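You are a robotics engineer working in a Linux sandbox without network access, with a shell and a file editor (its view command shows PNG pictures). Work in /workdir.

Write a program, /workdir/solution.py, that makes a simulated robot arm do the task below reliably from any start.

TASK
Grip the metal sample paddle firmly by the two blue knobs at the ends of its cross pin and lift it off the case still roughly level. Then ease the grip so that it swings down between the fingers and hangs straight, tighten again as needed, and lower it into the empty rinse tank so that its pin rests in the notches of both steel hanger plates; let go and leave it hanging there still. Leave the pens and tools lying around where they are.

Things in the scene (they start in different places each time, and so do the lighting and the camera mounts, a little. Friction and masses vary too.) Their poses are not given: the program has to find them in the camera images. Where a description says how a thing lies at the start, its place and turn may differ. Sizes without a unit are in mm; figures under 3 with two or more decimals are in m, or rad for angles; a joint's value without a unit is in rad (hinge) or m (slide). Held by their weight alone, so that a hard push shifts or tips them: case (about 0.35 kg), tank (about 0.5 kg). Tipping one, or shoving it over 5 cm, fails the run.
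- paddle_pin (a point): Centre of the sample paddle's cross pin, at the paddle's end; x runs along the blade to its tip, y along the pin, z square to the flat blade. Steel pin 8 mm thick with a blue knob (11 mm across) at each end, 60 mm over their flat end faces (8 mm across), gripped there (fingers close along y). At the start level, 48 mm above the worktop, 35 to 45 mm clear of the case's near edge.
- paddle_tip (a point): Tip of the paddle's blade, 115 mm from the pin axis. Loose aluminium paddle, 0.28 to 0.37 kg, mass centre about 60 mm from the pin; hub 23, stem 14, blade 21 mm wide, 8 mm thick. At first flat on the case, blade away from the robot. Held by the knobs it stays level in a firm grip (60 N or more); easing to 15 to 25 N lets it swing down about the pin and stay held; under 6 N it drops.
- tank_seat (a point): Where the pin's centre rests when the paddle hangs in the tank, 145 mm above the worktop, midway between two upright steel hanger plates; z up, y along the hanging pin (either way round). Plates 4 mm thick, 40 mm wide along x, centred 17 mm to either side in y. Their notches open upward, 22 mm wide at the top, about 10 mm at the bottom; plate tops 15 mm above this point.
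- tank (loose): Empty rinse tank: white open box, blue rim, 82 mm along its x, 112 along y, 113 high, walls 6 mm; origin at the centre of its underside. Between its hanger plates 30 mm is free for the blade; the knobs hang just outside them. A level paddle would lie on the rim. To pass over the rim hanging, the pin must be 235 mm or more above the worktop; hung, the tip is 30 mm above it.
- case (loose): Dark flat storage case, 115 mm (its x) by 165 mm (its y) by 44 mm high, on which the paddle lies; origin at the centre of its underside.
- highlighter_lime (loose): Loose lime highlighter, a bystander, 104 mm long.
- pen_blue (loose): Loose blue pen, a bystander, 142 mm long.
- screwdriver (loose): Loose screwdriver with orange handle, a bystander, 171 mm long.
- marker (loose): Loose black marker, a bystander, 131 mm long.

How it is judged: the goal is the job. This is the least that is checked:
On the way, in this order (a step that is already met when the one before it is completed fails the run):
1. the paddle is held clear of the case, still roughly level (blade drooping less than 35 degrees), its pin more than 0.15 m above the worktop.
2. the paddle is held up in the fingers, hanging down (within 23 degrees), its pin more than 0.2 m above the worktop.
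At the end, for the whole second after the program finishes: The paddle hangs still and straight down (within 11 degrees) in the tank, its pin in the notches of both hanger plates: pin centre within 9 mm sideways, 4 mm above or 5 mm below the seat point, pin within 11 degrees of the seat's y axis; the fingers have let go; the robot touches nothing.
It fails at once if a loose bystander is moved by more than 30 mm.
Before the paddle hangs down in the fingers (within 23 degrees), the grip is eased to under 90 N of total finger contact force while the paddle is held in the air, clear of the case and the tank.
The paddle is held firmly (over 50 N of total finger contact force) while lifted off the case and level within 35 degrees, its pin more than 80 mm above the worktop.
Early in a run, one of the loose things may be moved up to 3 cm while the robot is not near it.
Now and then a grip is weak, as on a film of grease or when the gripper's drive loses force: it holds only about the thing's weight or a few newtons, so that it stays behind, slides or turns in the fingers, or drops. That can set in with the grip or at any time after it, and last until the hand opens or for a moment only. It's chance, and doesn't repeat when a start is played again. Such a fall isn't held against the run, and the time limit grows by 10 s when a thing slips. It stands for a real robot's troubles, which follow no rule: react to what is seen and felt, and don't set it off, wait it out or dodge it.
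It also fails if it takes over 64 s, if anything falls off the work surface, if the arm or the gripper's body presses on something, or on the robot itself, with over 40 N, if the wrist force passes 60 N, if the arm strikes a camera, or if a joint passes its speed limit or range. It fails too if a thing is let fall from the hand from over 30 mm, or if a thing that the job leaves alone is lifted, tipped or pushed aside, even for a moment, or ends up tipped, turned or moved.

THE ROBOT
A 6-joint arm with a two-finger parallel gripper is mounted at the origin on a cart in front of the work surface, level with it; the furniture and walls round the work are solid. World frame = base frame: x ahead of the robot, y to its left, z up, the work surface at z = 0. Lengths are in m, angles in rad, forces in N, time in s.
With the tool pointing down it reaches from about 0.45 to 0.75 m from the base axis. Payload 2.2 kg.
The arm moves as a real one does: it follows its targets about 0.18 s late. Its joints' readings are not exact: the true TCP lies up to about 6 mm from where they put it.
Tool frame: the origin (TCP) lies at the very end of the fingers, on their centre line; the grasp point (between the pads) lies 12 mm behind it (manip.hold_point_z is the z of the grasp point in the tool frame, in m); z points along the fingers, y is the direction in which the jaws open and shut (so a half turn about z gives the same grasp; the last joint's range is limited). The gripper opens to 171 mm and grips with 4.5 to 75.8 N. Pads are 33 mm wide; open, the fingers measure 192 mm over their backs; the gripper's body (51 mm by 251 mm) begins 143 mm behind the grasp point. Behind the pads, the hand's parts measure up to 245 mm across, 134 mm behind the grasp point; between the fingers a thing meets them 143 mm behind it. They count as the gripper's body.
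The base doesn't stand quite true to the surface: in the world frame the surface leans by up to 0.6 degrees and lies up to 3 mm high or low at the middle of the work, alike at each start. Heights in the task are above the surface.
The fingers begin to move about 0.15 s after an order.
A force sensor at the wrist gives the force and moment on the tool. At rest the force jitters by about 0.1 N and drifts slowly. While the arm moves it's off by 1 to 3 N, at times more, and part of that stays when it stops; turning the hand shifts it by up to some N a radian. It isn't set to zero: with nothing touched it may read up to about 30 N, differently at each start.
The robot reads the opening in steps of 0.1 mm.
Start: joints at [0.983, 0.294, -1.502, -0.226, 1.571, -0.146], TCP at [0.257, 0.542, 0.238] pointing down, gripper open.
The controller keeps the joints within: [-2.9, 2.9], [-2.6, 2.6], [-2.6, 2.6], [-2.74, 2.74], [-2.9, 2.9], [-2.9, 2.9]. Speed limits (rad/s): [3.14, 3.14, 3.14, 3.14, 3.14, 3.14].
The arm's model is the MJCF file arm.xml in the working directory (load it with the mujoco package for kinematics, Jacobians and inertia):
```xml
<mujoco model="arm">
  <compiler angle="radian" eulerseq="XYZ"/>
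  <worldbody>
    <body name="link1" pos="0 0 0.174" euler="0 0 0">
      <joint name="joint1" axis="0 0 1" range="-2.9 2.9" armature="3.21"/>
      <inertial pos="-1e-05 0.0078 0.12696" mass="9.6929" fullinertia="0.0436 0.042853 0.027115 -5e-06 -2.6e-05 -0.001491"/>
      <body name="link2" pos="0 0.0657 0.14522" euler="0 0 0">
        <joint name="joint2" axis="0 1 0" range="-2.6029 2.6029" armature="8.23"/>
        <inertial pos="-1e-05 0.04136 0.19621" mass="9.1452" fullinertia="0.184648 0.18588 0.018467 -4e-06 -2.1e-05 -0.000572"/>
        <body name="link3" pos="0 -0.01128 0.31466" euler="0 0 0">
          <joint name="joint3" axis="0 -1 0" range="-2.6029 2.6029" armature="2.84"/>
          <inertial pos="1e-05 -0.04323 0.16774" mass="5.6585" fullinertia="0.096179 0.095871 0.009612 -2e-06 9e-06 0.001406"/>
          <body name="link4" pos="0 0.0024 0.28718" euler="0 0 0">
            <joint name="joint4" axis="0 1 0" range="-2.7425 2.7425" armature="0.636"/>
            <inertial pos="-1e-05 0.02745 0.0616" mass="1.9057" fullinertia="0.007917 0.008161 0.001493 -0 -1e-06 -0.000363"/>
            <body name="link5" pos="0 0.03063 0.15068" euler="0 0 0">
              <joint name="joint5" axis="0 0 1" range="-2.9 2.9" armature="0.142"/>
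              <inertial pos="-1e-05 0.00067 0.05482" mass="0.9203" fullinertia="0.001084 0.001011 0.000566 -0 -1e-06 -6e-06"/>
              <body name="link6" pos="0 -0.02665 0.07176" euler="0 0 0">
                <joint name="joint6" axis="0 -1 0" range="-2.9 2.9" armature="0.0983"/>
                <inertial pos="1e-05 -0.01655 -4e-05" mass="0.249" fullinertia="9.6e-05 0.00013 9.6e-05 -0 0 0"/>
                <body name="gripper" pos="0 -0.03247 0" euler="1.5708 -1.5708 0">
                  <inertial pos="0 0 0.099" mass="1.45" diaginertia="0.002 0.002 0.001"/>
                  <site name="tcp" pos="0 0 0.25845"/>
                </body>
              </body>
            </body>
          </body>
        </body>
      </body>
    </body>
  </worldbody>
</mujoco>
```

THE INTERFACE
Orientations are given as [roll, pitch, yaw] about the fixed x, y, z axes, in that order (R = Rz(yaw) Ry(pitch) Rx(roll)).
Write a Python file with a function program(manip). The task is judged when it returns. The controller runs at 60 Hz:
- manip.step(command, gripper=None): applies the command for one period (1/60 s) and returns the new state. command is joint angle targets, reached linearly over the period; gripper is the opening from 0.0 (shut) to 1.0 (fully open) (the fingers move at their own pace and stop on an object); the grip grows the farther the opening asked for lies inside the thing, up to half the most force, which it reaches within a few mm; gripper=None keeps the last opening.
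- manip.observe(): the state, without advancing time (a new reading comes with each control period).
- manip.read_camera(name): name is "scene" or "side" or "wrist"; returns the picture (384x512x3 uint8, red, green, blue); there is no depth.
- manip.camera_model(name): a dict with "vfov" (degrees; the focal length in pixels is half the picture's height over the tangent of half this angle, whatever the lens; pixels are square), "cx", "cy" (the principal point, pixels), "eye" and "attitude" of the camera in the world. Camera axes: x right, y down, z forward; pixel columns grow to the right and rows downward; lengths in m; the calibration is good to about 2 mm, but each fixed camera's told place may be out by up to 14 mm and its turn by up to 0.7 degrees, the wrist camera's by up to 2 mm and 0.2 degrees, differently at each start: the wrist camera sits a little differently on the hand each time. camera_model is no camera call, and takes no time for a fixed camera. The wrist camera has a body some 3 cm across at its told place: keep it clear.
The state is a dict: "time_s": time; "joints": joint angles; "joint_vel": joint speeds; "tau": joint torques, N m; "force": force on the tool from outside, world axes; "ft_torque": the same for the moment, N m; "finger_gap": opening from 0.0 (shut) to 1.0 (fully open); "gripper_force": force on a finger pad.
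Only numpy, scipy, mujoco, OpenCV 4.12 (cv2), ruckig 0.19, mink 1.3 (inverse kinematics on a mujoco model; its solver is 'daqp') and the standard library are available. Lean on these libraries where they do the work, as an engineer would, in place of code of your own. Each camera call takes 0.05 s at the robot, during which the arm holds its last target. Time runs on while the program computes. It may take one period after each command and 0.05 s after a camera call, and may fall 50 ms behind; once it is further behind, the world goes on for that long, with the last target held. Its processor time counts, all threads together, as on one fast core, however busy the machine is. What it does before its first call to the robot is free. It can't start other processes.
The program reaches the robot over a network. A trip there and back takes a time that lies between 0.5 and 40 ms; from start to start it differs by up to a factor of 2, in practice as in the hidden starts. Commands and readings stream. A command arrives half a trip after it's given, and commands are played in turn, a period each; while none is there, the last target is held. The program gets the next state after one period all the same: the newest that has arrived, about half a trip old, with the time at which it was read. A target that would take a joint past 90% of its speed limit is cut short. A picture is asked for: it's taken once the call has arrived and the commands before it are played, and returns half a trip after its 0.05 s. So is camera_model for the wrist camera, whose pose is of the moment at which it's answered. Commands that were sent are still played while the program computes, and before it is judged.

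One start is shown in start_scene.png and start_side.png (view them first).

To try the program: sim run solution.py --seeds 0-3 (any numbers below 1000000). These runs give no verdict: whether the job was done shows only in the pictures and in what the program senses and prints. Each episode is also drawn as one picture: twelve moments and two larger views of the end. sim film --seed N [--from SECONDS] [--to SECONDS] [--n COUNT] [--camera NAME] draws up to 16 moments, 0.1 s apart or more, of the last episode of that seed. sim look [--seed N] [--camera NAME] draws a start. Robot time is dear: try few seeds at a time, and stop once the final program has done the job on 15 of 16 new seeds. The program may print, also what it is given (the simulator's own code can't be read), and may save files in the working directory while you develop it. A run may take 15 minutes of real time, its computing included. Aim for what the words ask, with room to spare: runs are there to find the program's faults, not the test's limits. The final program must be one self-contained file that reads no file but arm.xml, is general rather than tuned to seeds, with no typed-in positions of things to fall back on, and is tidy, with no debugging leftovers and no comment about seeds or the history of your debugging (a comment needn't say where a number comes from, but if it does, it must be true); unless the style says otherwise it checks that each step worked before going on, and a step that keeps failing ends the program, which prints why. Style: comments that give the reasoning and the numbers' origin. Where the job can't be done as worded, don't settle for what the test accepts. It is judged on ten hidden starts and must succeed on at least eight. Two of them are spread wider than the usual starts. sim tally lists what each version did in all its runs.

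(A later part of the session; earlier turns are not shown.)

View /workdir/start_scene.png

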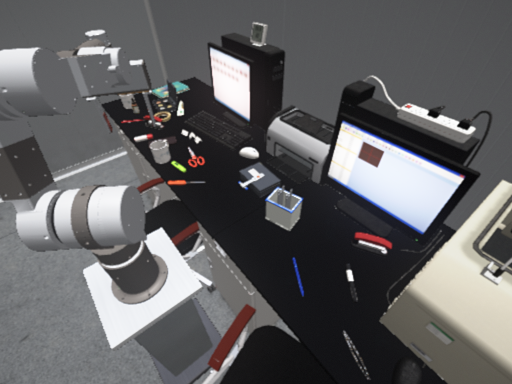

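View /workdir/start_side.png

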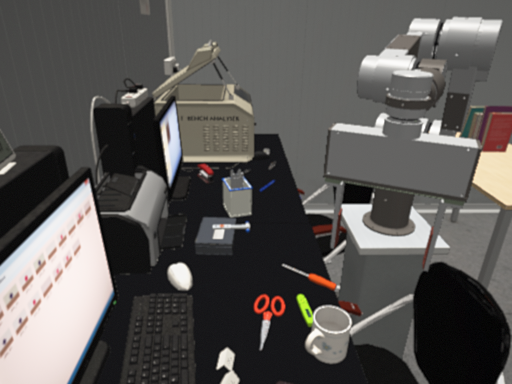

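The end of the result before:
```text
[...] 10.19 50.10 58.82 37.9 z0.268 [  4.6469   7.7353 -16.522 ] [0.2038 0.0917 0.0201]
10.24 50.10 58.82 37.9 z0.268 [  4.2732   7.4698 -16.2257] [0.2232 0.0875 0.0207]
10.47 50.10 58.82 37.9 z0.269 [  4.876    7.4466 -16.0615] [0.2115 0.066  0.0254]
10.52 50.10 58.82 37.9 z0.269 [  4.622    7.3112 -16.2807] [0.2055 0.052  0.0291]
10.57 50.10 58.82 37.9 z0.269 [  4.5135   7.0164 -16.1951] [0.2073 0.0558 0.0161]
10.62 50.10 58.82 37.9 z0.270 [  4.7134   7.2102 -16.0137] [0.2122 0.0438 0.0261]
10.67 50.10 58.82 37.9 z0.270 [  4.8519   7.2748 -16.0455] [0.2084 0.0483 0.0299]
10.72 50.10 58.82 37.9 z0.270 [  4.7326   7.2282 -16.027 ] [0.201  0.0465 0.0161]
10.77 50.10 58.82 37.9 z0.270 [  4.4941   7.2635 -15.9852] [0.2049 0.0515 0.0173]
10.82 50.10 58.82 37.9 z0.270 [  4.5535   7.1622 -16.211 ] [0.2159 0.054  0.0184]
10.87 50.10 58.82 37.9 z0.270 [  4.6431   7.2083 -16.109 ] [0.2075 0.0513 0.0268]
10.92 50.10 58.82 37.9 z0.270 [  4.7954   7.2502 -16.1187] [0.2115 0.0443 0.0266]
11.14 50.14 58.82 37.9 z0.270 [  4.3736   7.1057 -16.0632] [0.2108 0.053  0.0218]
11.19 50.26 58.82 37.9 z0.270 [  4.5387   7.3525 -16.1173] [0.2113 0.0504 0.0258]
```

```bash
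cd /workdir; cat > dev/core.py <<'E'
import cv2
import mink
import mujoco
import numpy as np
from ruckig import InputParameter, Ruckig, Trajectory
from scipy.ndimage import map_coordinates
from scipy.optimize import least_squares
from scipy.spatial.transform import Rotation
DT=1/60; FULL=.171
UP=np.array([0,0,1.])
def down(yaw,pitch=0.): return Rotation.from_euler('xyz',[np.pi,pitch,yaw]).as_matrix()
class View:
    def __init__(s,im,cm):
        s.im=im.astype('f4'); s.eye=np.array(cm['eye']); s.R=Rotation.from_euler('xyz',cm['attitude']).as_matrix()
        s.f=192/np.tan(np.radians(cm['vfov'])/2); s.c=np.array([cm['cx'],cm['cy']]); s.blue=s.im[...,2]-s.im[...,0]
    def project(s,P):
        q=(P-s.eye)@s.R; return s.c+s.f*q[...,:2]/q[...,2:]
    def at(s,uv,z):
        n=(uv-s.c)/s.f; r=np.concatenate([n,np.ones_like(n[...,:1])],-1)@s.R.T; return s.eye+r*(z-s.eye[2])/r[...,2:]
def knobs(v,z):
    n,lab,st,ce=cv2.connectedComponentsWithStats((v.blue>70).astype('u1'))
    sc=v.f/(v.eye[2]-z); B=[]
    for k in range(1,n):
        if .3<st[k,4]/(75e-6*sc*sc)<2 and max(st[k,2:4])<.018*sc:
            x,y,w,h=st[k,:4]; x0,y0=max(x-2,0),max(y-2,0); b=v.blue[y0:y+h+2,x0:x+w+2]
            top=np.median(b[b>70]); wt=np.clip((b-.15*top)/(.6*top),0,1); yy,xx=np.indices(b.shape)
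            B.append([x0+(wt*xx).sum()/wt.sum(),y0+(wt*yy).sum()/wt.sum()])
    for i in range(len(B)):
        for j in range(i):
            P=v.at(np.array([B[i],B[j]]),z); d=P[0]-P[1]
            if abs(np.linalg.norm(d)-.0523)<.005:
                if d[1]<0:d=-d
                return P.mean(0),np.arctan2(-d[0],d[1]),np.linalg.norm(d)
def dot(v,pin,yaw):
    X=np.array([np.cos(yaw),np.sin(yaw),0]); Y=np.cross(UP,X)
    th=np.radians(np.arange(-20,110,.1))[:,None]
    D=pin+.085*(np.cos(th)*X-np.sin(th)*UP)+.0045*(np.sin(th)*X+np.cos(th)*UP); u=v.project(D)
    n,lab,st,ce=cv2.connectedComponentsWithStats(((v.blue<-40)&(v.im[...,1]>.5*v.im[...,0])).astype('u1'))
    best=None
    for k in range(1,n):
        if 30<st[k,4]<1200:
            e=np.linalg.norm(u-ce[k],axis=1); j=e.argmin()
            if e[j]<12 and (best is None or e[j]<best[1]): best=(np.degrees(th[j,0]),e[j])
    return best
class Arm:
    def __init__(s,manip):
        s.model=mujoco.MjModel.from_xml_path('arm.xml'); s.cfg=mink.Configuration(s.model); s.data=mujoco.MjData(s.model)
        s.task=mink.FrameTask('tcp','site',1.,.3); s.lim=[mink.ConfigurationLimit(s.model)]
        s.m=manip; s.s=manip.observe(); s.q=np.array(s.s['joints']); s.cfg.update(s.q); s.p,s.R=s.fk(s.q); s.g=FULL; s.log=[]
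    def fk(s,q):
        s.data.qpos[:]=q; mujoco.mj_kinematics(s.model,s.data); return s.data.site_xpos[0].copy(),s.data.site_xmat[0].reshape(3,3).copy()
    def go(s,p,R):
        s.task.set_target(mink.SE3.from_rotation_and_translation(mink.SO3.from_matrix(R),p))
        for _ in range(2): s.cfg.integrate_inplace(mink.solve_ik(s.cfg,[s.task],1.,'daqp',1e-6,limits=s.lim),1.)
        s.q=s.cfg.q; s.p,s.R=p,R; s.tick()
    def tick(s):
        s.s=s.m.step(s.q,s.g/FULL); s.log.append((s.q,s.g,s.s))
    def wait(s,T):
        for _ in range(round(T/DT)): s.tick()
    def move(s,p,R=None,v=.35,a=.8,j=2.6):
        R=s.R if R is None else R; p0,R0=s.p,s.R; p=np.array(p); w=Rotation.from_matrix(R@R0.T).as_rotvec()
        L=max(np.linalg.norm(p-p0),.3*np.linalg.norm(w),1e-6)
        i=InputParameter(1); i.target_position=[L]; i.max_velocity=[v]; i.max_acceleration=[a]; i.max_jerk=[j]
        tr=Trajectory(1); Ruckig(1).calculate(i,tr)
        for t in np.arange(DT,tr.duration+DT,DT):
            u=tr.at_time(min(t,tr.duration))[0][0]/L; s.go(p0+u*(p-p0),Rotation.from_rotvec(u*w).as_matrix()@R0)
    def look(s):
        im=s.m.read_camera('wrist'); cm=s.m.camera_model('wrist'); s.s=s.m.observe(); return View(im,cm)
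E
cat > dev/p3.py <<'E'
exec(open('dev/core.py').read())
import pickle
def program(manip):
    np.set_printoptions(precision=2,suppress=True,linewidth=150)
    a=Arm(manip); a.g=.085
    for y in (.2,0,-.2):
        a.move([.52,y,.3],down(0)); a.wait(.3); r=knobs(a.look(),.048)
        if r: break
    pin,yaw,_=r; a.move(pin+UP*.06,down(yaw)); a.wait(.4); ims=[]
    for depth,dy in [(.016,0),(.0115,0),(.007,0),(.025,0),(.0115,2),(.0115,-2)]:
        v=a.look(); pin,yaw,L=knobs(v,.048); 
        a.move(pin-UP*depth,down(yaw+np.radians(dy))); a.g=.064; a.wait(.4); a.g=.05; a.wait(.5)
        def meas():
            v=a.look(); p,y,L=knobs(v,a.fk(a.s['joints'])[0][2]+depth); d=dot(v,p,y); ims.append(v.im.astype('u1'))
            return d[0],np.degrees(y-yaw)-dy,d[1]
        m0=meas(); a.move(a.p+UP*.03,v=.04,a=.08,j=.27); a.wait(.3); m1=meas()
        print('depth',depth,'dy',dy,'L',round(L,4),'grip',np.array(m0),'lifted',np.array(m1))
        o=[]
        for F in range(35,14,-2):
            a.g=.05986-F/17600; a.wait(.2); m=meas(); o.append((round(a.s['gripper_force']),round(m[0],1)))
            if m[0]>m1[0]+3: break
        print('   ',' '.join('%d:%.1f'%x for x in o))
        a.move(a.p-UP*.03,v=.08,a=.3); a.wait(.2); a.g=.085; a.wait(.5); a.move(pin+UP*.0,down(yaw)); a.wait(.3)
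        if a.s['time_s']>54: break
    pickle.dump((ims,a.log),open('data/p3.pkl','wb'))
E
sim run dev/p3.py --seeds 0
```

```text
seed 0: ran (61.41 s, 0.12 s of it while the program computed)
  peaks (forces smoothed over 0.04 s; joint_speed as a share of its limit): {'wrist_N': 4.66, 'joint_speed': 0.32}
  printed:
    depth 0.016 dy 0 L 0.0525 grip [0.3  0.73 0.24] lifted [15.    0.68  0.16]
        38:15.0 37:15.1 34:15.0 32:15.0 29:15.0 26:15.0 24:15.0 22:15.1 20:15.1 18:15.1 16:15.1
    depth 0.0115 dy 0 L 0.0526 grip [0.3  0.66 0.34] lifted [15.3   1.1   0.04]
        38:15.4 37:15.4 34:15.4 32:15.4 29:15.4 26:15.4 24:15.4 22:15.4 20:15.5 18:15.5 16:15.6
    depth 0.007 dy 0 L 0.0526 grip [0.7  0.71 0.41] lifted [15.    0.68  0.22]
        38:15.1 37:15.0 34:15.2 32:15.2 29:15.2 26:15.2 24:15.2 22:15.3 20:15.2 18:15.3 16:15.3
    depth 0.025 dy 0 L 0.0526 grip [-0.1   0.77  0.46] lifted [15.1   0.54  0.39]
        26:15.2 23:15.3 20:15.2 18:15.1 16:15.2 14:15.1 11:15.1 9:15.0 7:15.0 5:15.0 3:15.1
    depth 0.0115 dy 2 L 0.0526 grip [ 0.9  -1.45  0.34] lifted [15.1  -1.64  0.35]
        38:15.1 37:15.1 34:15.1 31:15.1 29:15.1 26:15.2 24:15.2 22:15.2 19:15.3 17:15.3 15:15.3
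    depth 0.0115 dy -2 L 0.0526 grip [0.3  2.74 0.28] lifted [14.8   2.85  0.09]
        38:14.8 36:15.0 33:15.0 31:15.0 28:15.0 26:15.0 23:15.0 21:15.1 19:15.0 17:15.1 14:15.1
seed 0 drawn, picture: /workdir/pics/film_4_0.png
1 run
```

```bash
cd /workdir; cat > dev/p4.py <<'E'
exec(open('dev/core.py').read())
import pickle
def program(manip):
    np.set_printoptions(precision=2,suppress=True,linewidth=150)
    a=Arm(manip); a.g=.085
    for y in (.2,0,-.2):
        a.move([.52,y,.3],down(0)); a.wait(.3); r=knobs(a.look(),.048)
        if r: break
    pin,yaw,_=r; a.move(pin+UP*.06,down(yaw)); a.wait(.4); ims=[]
    for depth,g in [(.0115,0),(.0115,.05),(.025,0),(.036,0),(.005,0),(.019,0)]:
        v=a.look(); pin,yaw,L=knobs(v,.048); 
        a.move(pin-UP*depth,down(yaw)); a.g=.064; a.wait(.3); a.g=g; a.wait(.7)
        def meas():
            v=a.look(); p,y,L=knobs(v,a.fk(a.s['joints'])[0][2]+depth); d=dot(v,p,y); ims.append(v.im.astype('u1'))
            return d[0],np.degrees(y-yaw),d[1],a.s['gripper_force'],a.s['finger_gap']*171
        m0=meas(); a.move(a.p+UP*.07,v=.04,a=.08,j=.27); a.wait(.3); m1=meas()
        print('depth',depth,'g',g,'grip',np.array(m0),'lifted',np.array(m1))
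        if m1[0]<12:
          o=[]
          for F in range(35,14,-2):
            a.g=.05986-F/17600; a.wait(.2); m=meas(); o.append((round(a.s['gripper_force']),round(m[0],1)))
            if m[0]>m1[0]+3: break
          print('   ',' '.join('%d:%.1f'%x for x in o))
        a.move(a.p-UP*.07,v=.1,a=.3); a.wait(.2); a.g=.085; a.wait(.5); a.move(pin+UP*.0,down(yaw)); a.wait(.3)
        if a.s['time_s']>52: break
    pickle.dump((ims,a.log),open('data/p4.pkl','wb'))
E
sim run dev/p4.py --seeds 0
```

```text
seed 0: ran (50.82 s, 0.05 s of it while the program computed)
  peaks (forces smoothed over 0.04 s; joint_speed as a share of its limit): {'wrist_N': 2.98, 'joint_speed': 0.32}
  printed:
    depth 0.0115 g 0 grip [ 0.3   0.72  0.28 37.9  58.82] lifted [29.8   0.71  0.18 37.9  58.82]
    depth 0.0115 g 0.05 grip [ 0.1   0.75  0.33 37.9  58.82] lifted [28.9   0.68  0.31 37.9  58.82]
    depth 0.025 g 0 grip [-0.2   0.78  0.42 37.9  58.12] lifted [27.3   0.48  0.58 37.91 58.12]
    depth 0.036 g 0 grip [ 0.7   0.72  0.46 37.9  57.89] lifted [26.    0.7   0.33 37.9  57.89]
    depth 0.005 g 0 grip [ 0.9   0.64  0.38 37.9  58.71] lifted [33.8   0.78  0.39 37.9  58.71]
    depth 0.019 g 0 grip [-0.1   0.75  0.32 37.9  58.82] lifted [29.7   0.66  0.28 37.9  58.82]
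seed 0 drawn, picture: /workdir/pics/film_5_0.png
1 run
```

```bash
cd /workdir; cat > dev/p5.py <<'E'
exec(open('dev/core.py').read())
import pickle,time
def program(manip):
    np.set_printoptions(precision=2,suppress=True,linewidth=150)
    a=Arm(manip); a.g=.085; ims=[]
    for y in (.2,0,-.2):
        a.move([.52,y,.3],down(0)); a.wait(.3); v=a.look(); ims.append(v); r=knobs(v,.048)
        if r: break
    pin,yaw,_=r; a.move(pin+UP*.06,down(yaw)); a.wait(.4)
    depth=.016
    v=a.look(); ims.append(v); pin,yaw,L=knobs(v,.048)
    a.move(pin-UP*depth,down(yaw)); a.wait(.3)
    def F():
        a.wait(.4); return np.mean([s['force'] for _,_,s in a.log[-15:]],0)
    f0=F(); a.g=.064; a.wait(.3); a.g=0; a.wait(.6)
    def meas():
        v=a.look(); p,y,L=knobs(v,a.fk(a.s['joints'])[0][2]+depth); d=dot(v,p,y); ims.append(v)
        return d[0],np.degrees(y-yaw),d[1],a.s['gripper_force'],a.s['finger_gap']*171
    m0=meas(); a.move(a.p+UP*.11,v=.04,a=.08,j=.27); a.wait(.3); m1=meas()
    print('pin',pin*1000,yaw,L,'grip',np.array(m0),'lifted',np.array(m1),'W',F()-f0)
    o=[]
    for Fc in np.arange(38,10,-1.):
        a.g=m1[4]/1000+.00104-Fc/17600; a.wait(.1); m=meas(); o.append((a.s['gripper_force'],m[0]))
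        if m[0]>m1[0]+8: break
    print('   ',' '.join('%.1f:%.1f'%x for x in o))
    pickle.dump(([v.__dict__ for v in ims],a.log),open('data/p5_%d.pkl'%(pin[0]*1e4),'wb'))
E
sim run dev/p5.py --seeds 0-5
```

```text
seed 0: ran (14.71 s, 0.11 s of it while the program computed)
  peaks (forces smoothed over 0.04 s; joint_speed as a share of its limit): {'wrist_N': 3.02, 'joint_speed': 0.32}
  printed:
    pin [465.96 204.35  48.  ] -0.5441220541010581 0.05254930669306736 grip [ 0.3   0.78  0.57 37.9  58.82] lifted [29.8   0.77  0.31 37.9  58.82] W [-0.18  0.09 -3.08]
        37.9:29.8 37.9:29.8 37.9:29.8 37.9:29.8 37.9:29.8 37.4:29.8 36.1:29.8 34.7:29.8 33.2:32.8 31.8:46.7
seed 1: ran (15.25 s)
  peaks (forces smoothed over 0.04 s; joint_speed as a share of its limit): {'wrist_N': 4.4, 'joint_speed': 0.27}
  printed:
    pin [ 429.66 -220.22   48.  ] -0.08770543657268094 0.05266398528674452 grip [ 0.3  -0.33  0.84 37.9  58.82] lifted [50.6  -0.64  0.73 37.9  58.82] W [ 0.05  0.17 -3.52]
        37.9:50.6 35.6:50.6 37.9:73.3
seed 2: ran (15.44 s)
  peaks (forces smoothed over 0.04 s; joint_speed as a share of its limit): {'wrist_N': 3.46, 'joint_speed': 0.31}
  printed:
    pin [513.46 175.35  48.  ] -0.6314285983240728 0.0524707754226987 grip [ 0.2   1.11  0.47 37.9  58.82] lifted [45.9   1.28  0.05 37.9  58.82] W [ 0.18 -0.   -3.64]
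        37.9:45.9 37.9:45.9 37.9:45.9 37.9:45.9 37.9:45.9 37.0:45.9 35.7:46.0 34.3:46.0 32.9:48.3 31.5:53.6 30.3:53.4 28.9:53.3 27.6:56.2
seed 3: ran (16.81 s)
  peaks (forces smoothed over 0.04 s; joint_speed as a share of its limit): {'wrist_N': 3.45, 'joint_speed': 0.31}
  printed:
    pin [ 476.33 -123.64   48.  ] -0.04179071935184492 0.0528593170994186 grip [ 0.4   0.56  1.59 37.9  58.82] lifted [41.9   0.6   0.58 37.9  58.82] W [ 0.03  0.11 -3.44]
        37.9:41.9 37.9:41.8 37.9:41.8 37.9:41.8 37.9:41.8 37.4:41.9 36.1:41.9 34.6:41.9 33.2:42.1 31.7:45.7 30.4:56.9
seed 4: stopped at 11.01 s: the program stopped with an error, or used up its computing time (11.01 s)
  peaks (forces smoothed over 0.04 s; joint_speed as a share of its limit): {'wrist_N': 1.77, 'joint_speed': 0.34}
  printed:
    Traceback (most recent call last):
      File "/workdir/dev/p5.py", line 19, in program
        m0=meas(); a.move(a.p+UP*.11,v=.04,a=.08,j=.27); a.wait(.3); m1=meas()
                                                                        ~~~~^^
      File "/workdir/dev/p5.py", line 17, in meas
        v=a.look(); p,y,L=knobs(v,a.fk(a.s['joints'])[0][2]+depth); d=dot(v,p,y); ims.append(v)
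                    ^^^^^
    TypeError: cannot unpack non-iterable NoneType object
seed 5: ran (17.07 s, 0.05 s of it while the program computed)
  peaks (forces smoothed over 0.04 s; joint_speed as a share of its limit): {'wrist_N': 3.72, 'joint_speed': 0.32}
  printed:
    pin [455.31 -80.26  48.  ] -0.4589270885655363 0.05264768903673445 grip [ 1.1   0.87  0.44 37.9  58.82] lifted [48.8   1.08  0.46 37.9  58.82] W [ 0.09 -0.06 -3.58]
        37.9:48.8 37.9:48.8 37.9:48.8 37.9:48.8 37.9:48.8 37.2:48.8 35.8:48.8 34.4:48.8 33.1:49.0 31.6:49.2 30.3:52.7 28.9:59.9
seed 0 drawn, picture: /workdir/pics/film_11_0.png
seed 1 drawn, picture: /workdir/pics/film_11_1.png
seed 2 drawn, picture: /workdir/pics/film_11_2.png
seed 3 drawn, picture: /workdir/pics/film_11_3.png
seed 4 drawn, picture: /workdir/pics/film_11_4.png
seed 5 drawn, picture: /workdir/pics/film_11_5.png
6 run
```

```bash
cd /workdir; ls data; python - <<'E'
import pickle,numpy as np,glob
np.set_printoptions(precision=2,suppress=True,linewidth=150)
v,l=pickle.load(open(glob.glob('data/p5_429*')[0],'rb'))
for q,g,s in l[-45::2]: print('%.2f %.2f %.2f %.1f'%(s['time_s'],g*1000,s['finger_gap']*171,s['gripper_force']),s['force'],s['ft_torque'])
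E
```

View /workdir/pics/film_11_4.png

```text
p1.pkl
p2.pkl
p3.pkl
p4.pkl
p5_4296.pkl
p5_4553.pkl
p5_4659.pkl
p5_4763.pkl
p5_5134.pkl
12.80 0.00 58.82 37.9 [ 0.89 -7.32 -6.66] [ 0.01  0.18 -0.11]
12.83 0.00 58.82 37.9 [ 0.68 -7.42 -6.85] [-0.    0.19 -0.11]
12.97 0.00 58.82 37.9 [ 0.78 -7.3  -6.78] [-0.    0.18 -0.12]
13.00 0.00 58.82 37.9 [ 0.82 -7.57 -6.75] [-0.01  0.19 -0.11]
13.03 0.00 58.82 37.9 [ 0.83 -7.27 -6.72] [-0.    0.19 -0.11]
13.07 0.00 58.82 37.9 [ 0.87 -7.5  -6.73] [-0.    0.18 -0.1 ]
13.10 0.00 58.82 37.9 [ 0.87 -7.54 -6.78] [-0.    0.18 -0.11]
13.13 0.00 58.82 37.9 [ 0.71 -7.55 -6.49] [ 0.    0.18 -0.1 ]
13.17 0.00 58.82 37.9 [ 0.67 -7.09 -6.65] [ 0.    0.19 -0.11]
13.20 0.00 58.82 37.9 [ 0.66 -7.61 -6.71] [ 0.    0.19 -0.11]
13.23 0.00 58.82 37.9 [ 0.7  -7.46 -6.71] [-0.    0.19 -0.11]
13.27 0.00 58.82 37.9 [ 0.84 -7.18 -6.9 ] [-0.    0.18 -0.12]
13.30 0.00 58.82 37.9 [ 0.62 -7.25 -6.62] [-0.    0.19 -0.12]
13.33 0.00 58.82 37.9 [ 0.71 -7.31 -6.73] [-0.    0.18 -0.1 ]
13.37 57.70 58.82 37.9 [ 0.99 -7.37 -6.61] [ 0.    0.19 -0.11]
13.40 57.70 58.82 37.9 [ 0.74 -7.44 -6.67] [-0.    0.18 -0.12]
13.43 57.70 58.82 37.9 [ 0.77 -7.23 -6.72] [ 0.    0.19 -0.11]
13.57 57.76 58.82 37.9 [ 0.61 -7.33 -6.78] [-0.    0.19 -0.11]
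13.61 57.76 58.82 37.9 [ 0.97 -7.37 -6.81] [-0.01  0.18 -0.11]
13.64 57.76 58.82 37.9 [ 0.75 -7.37 -6.88] [-0.    0.18 -0.11]
13.78 57.82 58.94 31.9 [ 2.21 -7.49 -5.78] [ 0.   -0.23 -0.1 ]
13.81 57.82 58.71 37.9 [ 1.62 -7.86 -6.84] [-0.02  0.13 -0.11]
13.84 57.82 58.71 37.9 [ 0.11 -7.96 -8.  ] [-0.08  0.4  -0.12]
```

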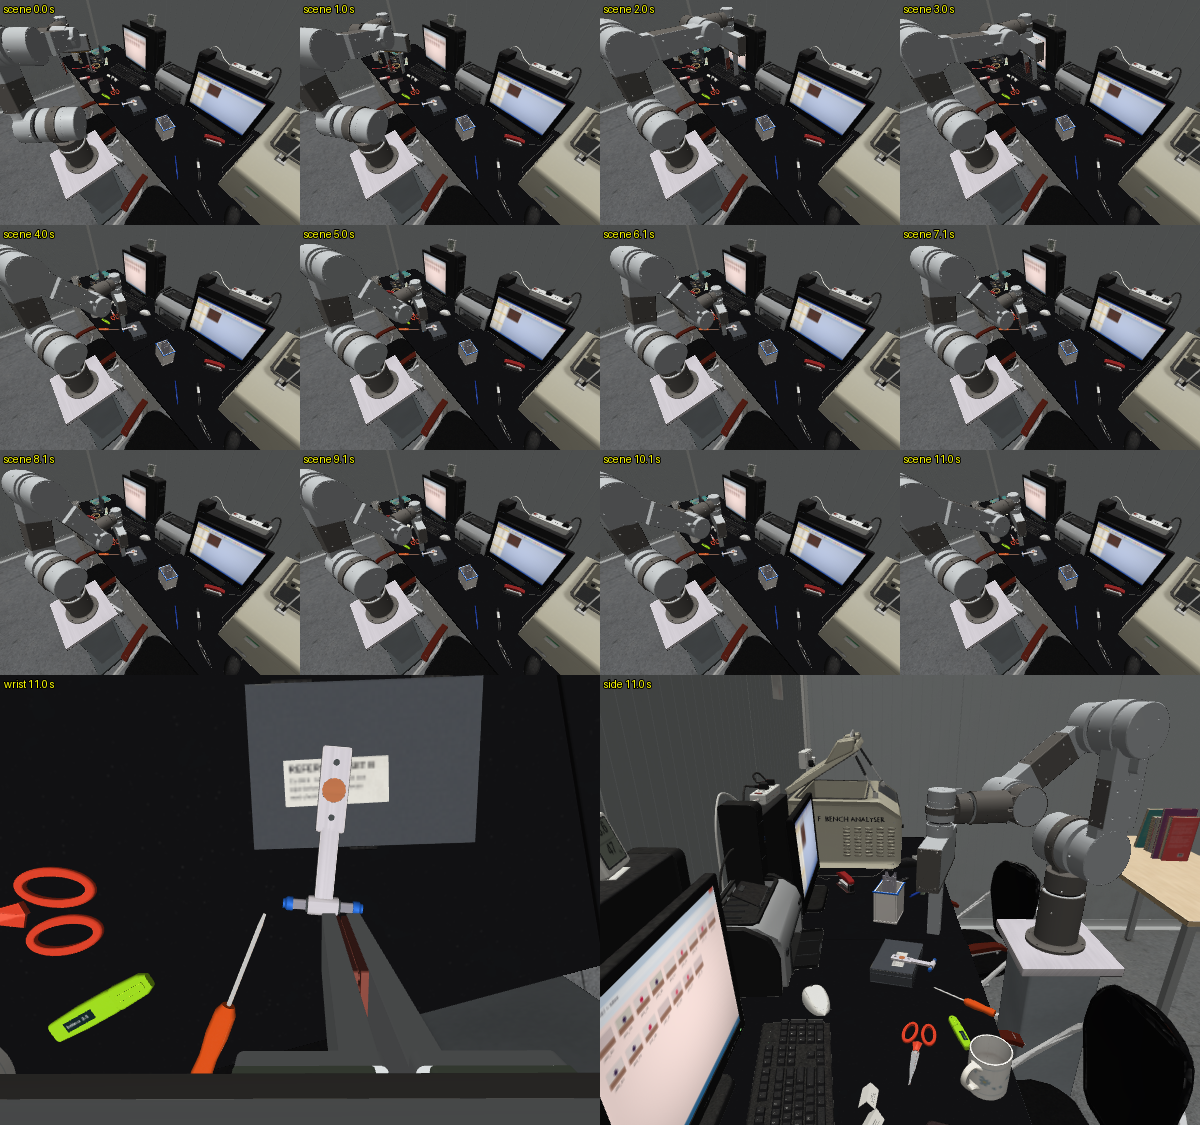

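```bash
cd /workdir; cat > dev/p6.py <<'E'
exec(open('dev/core.py').read())
import pickle,time
TR=eval(open('dev/trials.txt').read())
def program(manip):
    np.set_printoptions(precision=2,suppress=True,linewidth=150)
    a=Arm(manip); a.g=.08; ims=[]
    for y in (-.05,.2,-.2):
        a.move([.52,y,.25],down(0),v=.6,a=1.5,j=6); a.wait(.3); v=a.look(); r=knobs(v,.048)
        if r: break
    pin,yaw,_=r; a.move(pin+UP*.0,down(yaw)); a.wait(.3)
    def F():
        a.wait(.5); return np.mean([np.r_[s['force'],s['ft_torque']] for _,_,s in a.log[-14:]],0)
    for depth,dx,dyaw,roll in TR:
        r=knobs(a.look(),.048)
        if r: pin,yaw,L=r
        R=down(yaw+np.radians(dyaw))@Rotation.from_rotvec([np.radians(roll),0,0]).as_matrix()
        p=pin+R@np.array([-dx,0,depth])/1000
        a.move(p,R,a=1.5,j=10); a.g=.063; a.wait(.15); a.g=.054; f=F(); a.wait(.1); gap=a.s['finger_gap']*171
        a.move(p+UP*.012,v=.04,a=.15,j=1); f1=F(); v=a.look(); ims.append(v.im.astype('u1'))
        k=knobs(v,.06); d=k and dot(v,k[0],k[1])
        a.move(p+UP*.002,v=.04,a=.15,j=1); f2=F()
        print('depth %g dx %g yaw %g roll %g: gap %.2f hyst %.2f'%(depth,dx,dyaw,roll,gap,f2[2]-f1[2]),d and round(d[0],1),k and round(np.degrees(k[1]-yaw),1),f1-f)
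        a.g=.08; a.move(p,R,a=1.5,j=10); a.wait(.25)
        if a.s['time_s']>60: break
    pickle.dump((ims,a.log),open('data/p6.pkl','wb'))
E
echo "[(16,0,0,0),(21,0,0,0),(23,0,0,0),(26,0,0,0),(31,0,0,0),(41,0,0,0),(2,0,0,0),(16,14,0,0),(16,-14,0,0),(16,0,3,0),(16,0,7,0),(16,0,0,3),(16,0,0,7),(16,0,12,0),(16,0,0,12),(9,0,0,0),(16,16,0,0)]" > dev/trials.txt
sim run dev/p6.py --seeds 5
```

```text
seed 5: ran (64.93 s, 0.05 s of it while the program computed)
  peaks (forces smoothed over 0.04 s; joint_speed as a share of its limit): {'wrist_N': 4.37, 'joint_speed': 0.42}
  printed:
    depth 16 dx 0 yaw 0 roll 0: gap 58.82 hyst 1.15 6.6 0.7 [-0.79 -1.23 -2.73 -0.32  0.32 -0.12]
    depth 21 dx 0 yaw 0 roll 0: gap 58.59 hyst 1.33 6.3 0.7 [-0.04 -0.69 -2.85 -0.18  0.15 -0.05]
    depth 23 dx 0 yaw 0 roll 0: gap 58.24 hyst 0.81 6.3 0.8 [-0.26 -1.26 -2.8  -0.3   0.18 -0.07]
    depth 26 dx 0 yaw 0 roll 0: gap 57.89 hyst 0.94 6.3 0.7 [ 0.36 -0.71 -2.69 -0.2  -0.03 -0.02]
    depth 31 dx 0 yaw 0 roll 0: gap 57.89 hyst 0.75 6.4 0.7 [-0.12 -1.89 -2.45 -0.52  0.01 -0.12]
    depth 41 dx 0 yaw 0 roll 0: gap 57.89 hyst 0.82 5.9 0.8 [ 0.96 -0.99 -2.45 -0.21 -0.15 -0.01]
    depth 2 dx 0 yaw 0 roll 0: gap 58.71 hyst 1.07 5.1 0.8 [ 0.99 -0.9  -1.19 -0.27 -0.14 -0.08]
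    depth 16 dx 14 yaw 0 roll 0: gap 58.82 hyst 1.08 6.8 0.6 [-1.32 -1.16 -3.37 -0.27  0.41 -0.1 ]
    depth 16 dx -14 yaw 0 roll 0: gap 57.66 hyst 0.88 7.6 0.7 [ 2.68 -0.58 -3.29 -0.21 -0.74  0.02]
    depth 16 dx 0 yaw 3 roll 0: gap 58.82 hyst 1.08 6.9 0.7 [-1.06 -1.07 -1.52 -0.21  0.38 -0.09]
    depth 16 dx 0 yaw 7 roll 0: gap 58.59 hyst 1.09 7.3 0.5 [ 0.43 -1.91 -2.67 -0.47 -0.03 -0.13]
    depth 16 dx 0 yaw 0 roll 3: gap 58.82 hyst 1.26 6.1 0.5 [-0.84 -0.53 -2.42 -0.14  0.31 -0.06]
    depth 16 dx 0 yaw 0 roll 7: gap 58.47 hyst 0.69 5.4 0.6 [-0.76 -0.84 -2.43 -0.33  0.36 -0.08]
    depth 16 dx 0 yaw 12 roll 0: gap 57.89 hyst 0.81 7.9 0.2 [ 0.89 -1.97 -3.21 -0.56 -0.18 -0.14]
seed 5 drawn, picture: /workdir/pics/film_12_5.png
1 run
```

```bash
cd /workdir; cat > dev/a6.py <<'E'
exec(open('dev/core.py').read())
import pickle
np.set_printoptions(precision=2,suppress=True,linewidth=170)
ims,l=pickle.load(open('data/p6.pkl','rb'))
m=mujoco.MjModel.from_xml_path('arm.xml'); d=mujoco.MjData(m)
def fk(q):
    d.qpos[:]=q; mujoco.mj_kinematics(m,d); return d.site_xpos[0].copy(), d.site_xmat[0].reshape(3,3).copy()
t=np.array([s['time_s'] for _,_,s in l]); g=np.array([x[1] for x in l]); z=np.array([fk(s['joints'])[0][2] for _,_,s in l])
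F=np.array([s['force'] for _,_,s in l]); M=np.array([s['ft_torque'] for _,_,s in l]); gf=np.array([s['gripper_force'] for _,_,s in l])
st=np.where((g[1:]<.06)&(g[:-1]>.06))[0]; en=np.where((g[1:]>.06)&(g[:-1]<.06))[0]
TR=eval(open('dev/trials.txt').read())
for k,(a,b) in enumerate(zip(st,en)):
    if k==0:
        for i in range(a,b,3): print('%.2f %.2f'%(t[i],z[i]*1000),F[i]-F[a],M[i]-M[a])
    zz=z[a:b]-z[a+30]; vz=np.gradient(z[a:b]); up=(vz>1e-4)&(zz>.003)&(zz<.0115); dn=(vz<-1e-4)&(zz>.003)&(zz<.0115)
    X=fk(l[a+30][2]['joints'])[1]
    print(TR[k],F[a:b][up,2].mean().round(2),(F[a:b][dn,2].mean()-F[a:b][up,2].mean()).round(2), ((M[a:b][dn].mean(0)-M[a:b][up].mean(0))@X),((F[a:b][dn].mean(0)-F[a:b][up].mean(0))@X))
t=[cv2.resize(i[190:270,225:355,::-1],None,fx=3,fy=3,interpolation=cv2.INTER_CUBIC) for i in ims[:12]]
cv2.imwrite('m.png',np.vstack([np.hstack(t[i:i+4]) for i in range(0,12,4)]))
E
python dev/a6.py
```

View /workdir/m.png

```text
4.47 31.63 [0. 0. 0.] [0. 0. 0.]
4.53 31.66 [-0.11 -0.94  0.91] [-0.02 -0.02 -0.01]
4.58 32.02 [ 0.69 -0.83  1.1 ] [-0.03 -0.04  0.  ]
4.62 32.32 [ 0.82 -0.67  0.87] [-0.03 -0.03 -0.01]
4.67 32.37 [ 0.5  -0.96  0.82] [-0.03 -0.02 -0.01]
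4.72 32.34 [1.25 1.44 0.49] [ 0.26 -0.13  0.02]
4.78 32.33 [ 0.5  -0.05  0.35] [ 0.22 -0.14  0.05]
4.83 32.39 [ 0.96  0.08 -0.18] [ 0.16 -0.2   0.03]
4.88 32.34 [ 0.31 -0.22  0.94] [ 0.26 -0.06  0.05]
4.92 32.32 [0.38 0.11 1.23] [ 0.21 -0.03  0.03]
4.97 32.30 [0.1  0.18 1.45] [0.27 0.   0.04]
5.03 32.30 [0.22 0.38 1.81] [0.27 0.01 0.05]
5.08 32.27 [0.31 0.46 1.92] [ 0.31 -0.02  0.05]
5.12 32.25 [0.52 0.36 2.1 ] [ 0.31 -0.03  0.06]
5.17 32.24 [0.5  0.59 2.2 ] [ 0.34 -0.06  0.05]
5.22 32.23 [0.52 0.59 2.17] [ 0.36 -0.08  0.05]
5.28 32.25 [0.47 0.34 2.37] [ 0.37 -0.1   0.06]
5.33 32.23 [0.82 0.62 2.28] [ 0.39 -0.11  0.07]
5.38 32.29 [1.85 0.4  1.47] [ 0.28 -0.49  0.07]
5.42 32.37 [ 1.95 -0.83 -0.52] [ 0.02 -0.54  0.07]
5.47 32.58 [ 1.72 -1.01 -2.03] [-0.06 -0.37  0.05]
5.53 33.49 [ 1.65 -1.09 -1.7 ] [-0.08 -0.32  0.03]
5.58 34.88 [ 1.81 -1.09 -1.8 ] [-0.08 -0.26  0.01]
5.62 36.53 [ 0.55 -0.85 -1.9 ] [ 0.   -0.03  0.02]
5.67 38.20 [-0.13 -1.19 -1.99] [0.06 0.12 0.  ]
5.72 39.77 [-0.1   0.28 -1.4 ] [ 0.12  0.27 -0.01]
5.78 41.14 [-0.39 -0.28 -1.32] [ 0.08  0.27 -0.02]
5.83 42.28 [-0.49 -1.02 -0.72] [ 0.04  0.28 -0.02]
5.88 43.07 [-0.62 -1.17 -1.3 ] [ 0.04  0.27 -0.03]
5.92 43.42 [-0.35 -0.93 -1.72] [-0.01  0.25 -0.04]
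5.97 43.58 [-0.02 -1.   -1.85] [-0.03  0.21 -0.05]
6.03 43.64 [-0.27 -0.9  -1.88] [-0.05  0.2  -0.05]
6.08 43.62 [ 0.02 -1.19 -1.85] [-0.08  0.18 -0.06]
6.12 43.63 [-0.05 -1.16 -1.86] [-0.09  0.2  -0.07]
6.17 43.70 [-0.22 -1.3  -1.97] [-0.09  0.23 -0.07]
6.22 43.70 [-0.3  -1.29 -1.94] [-0.11  0.26 -0.08]
6.28 43.79 [-0.32 -1.11 -2.09] [-0.1   0.23 -0.08]
6.33 43.82 [-0.43 -0.96 -1.9 ] [-0.09  0.24 -0.07]
6.48 43.91 [-0.24 -1.09 -1.82] [-0.08  0.25 -0.07]
6.53 43.90 [-0.23 -0.99 -1.9 ] [-0.07  0.26 -0.07]
6.58 43.91 [-0.35 -0.96 -1.68] [-0.07  0.26 -0.07]
6.63 43.92 [-0.27 -1.04 -1.88] [-0.1   0.26 -0.08]
6.68 43.94 [-0.17 -1.1  -1.9 ] [-0.1   0.23 -0.08]
6.73 43.95 [-0.72 -1.26 -1.52] [-0.05  0.3  -0.07]
6.78 43.83 [-0.6  -0.84 -1.64] [ 0.02  0.28 -0.04]
6.83 43.33 [-0.19 -0.97 -1.67] [ 0.05  0.28 -0.03]
6.88 42.29 [-0.12 -0.24 -1.74] [ 0.08  0.26 -0.  ]
6.93 40.89 [-0.04 -0.63 -1.9 ] [ 0.05  0.14 -0.01]
6.98 39.36 [ 0.21 -0.86 -1.63] [0.03 0.04 0.01]
7.03 37.91 [ 0.96 -1.05 -1.51] [-0.04 -0.09  0.01]
7.08 36.68 [ 0.61 -1.17 -1.42] [-0.06 -0.19  0.02]
7.13 35.69 [ 0.87 -1.44 -1.04] [-0.09 -0.28  0.01]
7.18 35.06 [ 0.99 -1.04 -1.06] [-0.11 -0.34  0.02]
7.23 34.75 [ 1.38 -1.42 -1.24] [-0.12 -0.35  0.02]
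7.28 34.61 [ 1.41 -1.61 -0.95] [-0.12 -0.35  0.03]
7.33 34.53 [ 1.51 -1.22 -0.89] [-0.11 -0.37  0.03]
7.38 34.54 [ 1.61 -1.28 -0.78] [-0.1  -0.38  0.04]
7.43 34.51 [ 1.65 -1.32 -0.64] [-0.09 -0.38  0.04]
7.48 34.38 [ 1.72 -1.06 -0.61] [-0.07 -0.39  0.05]
7.53 34.31 [ 1.74 -1.07 -0.82] [-0.07 -0.39  0.05]
7.58 34.25 [ 1.58 -1.21 -0.71] [-0.07 -0.39  0.06]
(16, 0, 0, 0) -4.05 -0.08 [ 0.03  0.15 -0.01] [ 0.47 -0.16  0.08]
(21, 0, 0, 0) -4.02 0.25 [-0.04  0.1   0.02] [ 0.26 -0.12 -0.25]
(23, 0, 0, 0) -4.11 -0.04 [-0.03  0.06  0.02] [0.16 0.22 0.04]
(26, 0, 0, 0) -3.93 0.06 [-0.07 -0.08  0.04] [-0.18  0.27 -0.06]
(31, 0, 0, 0) -3.68 0.06 [ 0.   -0.17 -0.01] [-0.99  0.44 -0.06]
(41, 0, 0, 0) -4.33 0.67 [-0.13 -0.39  0.05] [-1.71  0.85 -0.67]
(2, 0, 0, 0) -3.96 0.13 [-0.14 -0.05  0.06] [-0.35  0.65 -0.13]
(16, 14, 0, 0) -4.4 0.67 [-0.    0.2   0.01] [ 0.94  0.27 -0.67]
(16, -14, 0, 0) -3.59 0.25 [-0.23 -0.19  0.08] [-0.65  0.65 -0.25]
(16, 0, 3, 0) -4.2 0.49 [-0.1   0.05  0.05] [-0.15  0.26 -0.49]
(16, 0, 7, 0) -4.21 0.43 [-0.23 -0.07  0.09] [-0.36  0.91 -0.43]
(16, 0, 0, 3) -4.24 0.58 [-0.09  0.16  0.04] [ 0.35  0.24 -0.59]
(16, 0, 0, 7) -3.82 -0.11 [-0.02  0.17  0.01] [0.75 0.37 0.07]
(16, 0, 12, 0) -3.73 0.06 [-0.19 -0.21  0.09] [-0.64  0.5  -0.06]
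```

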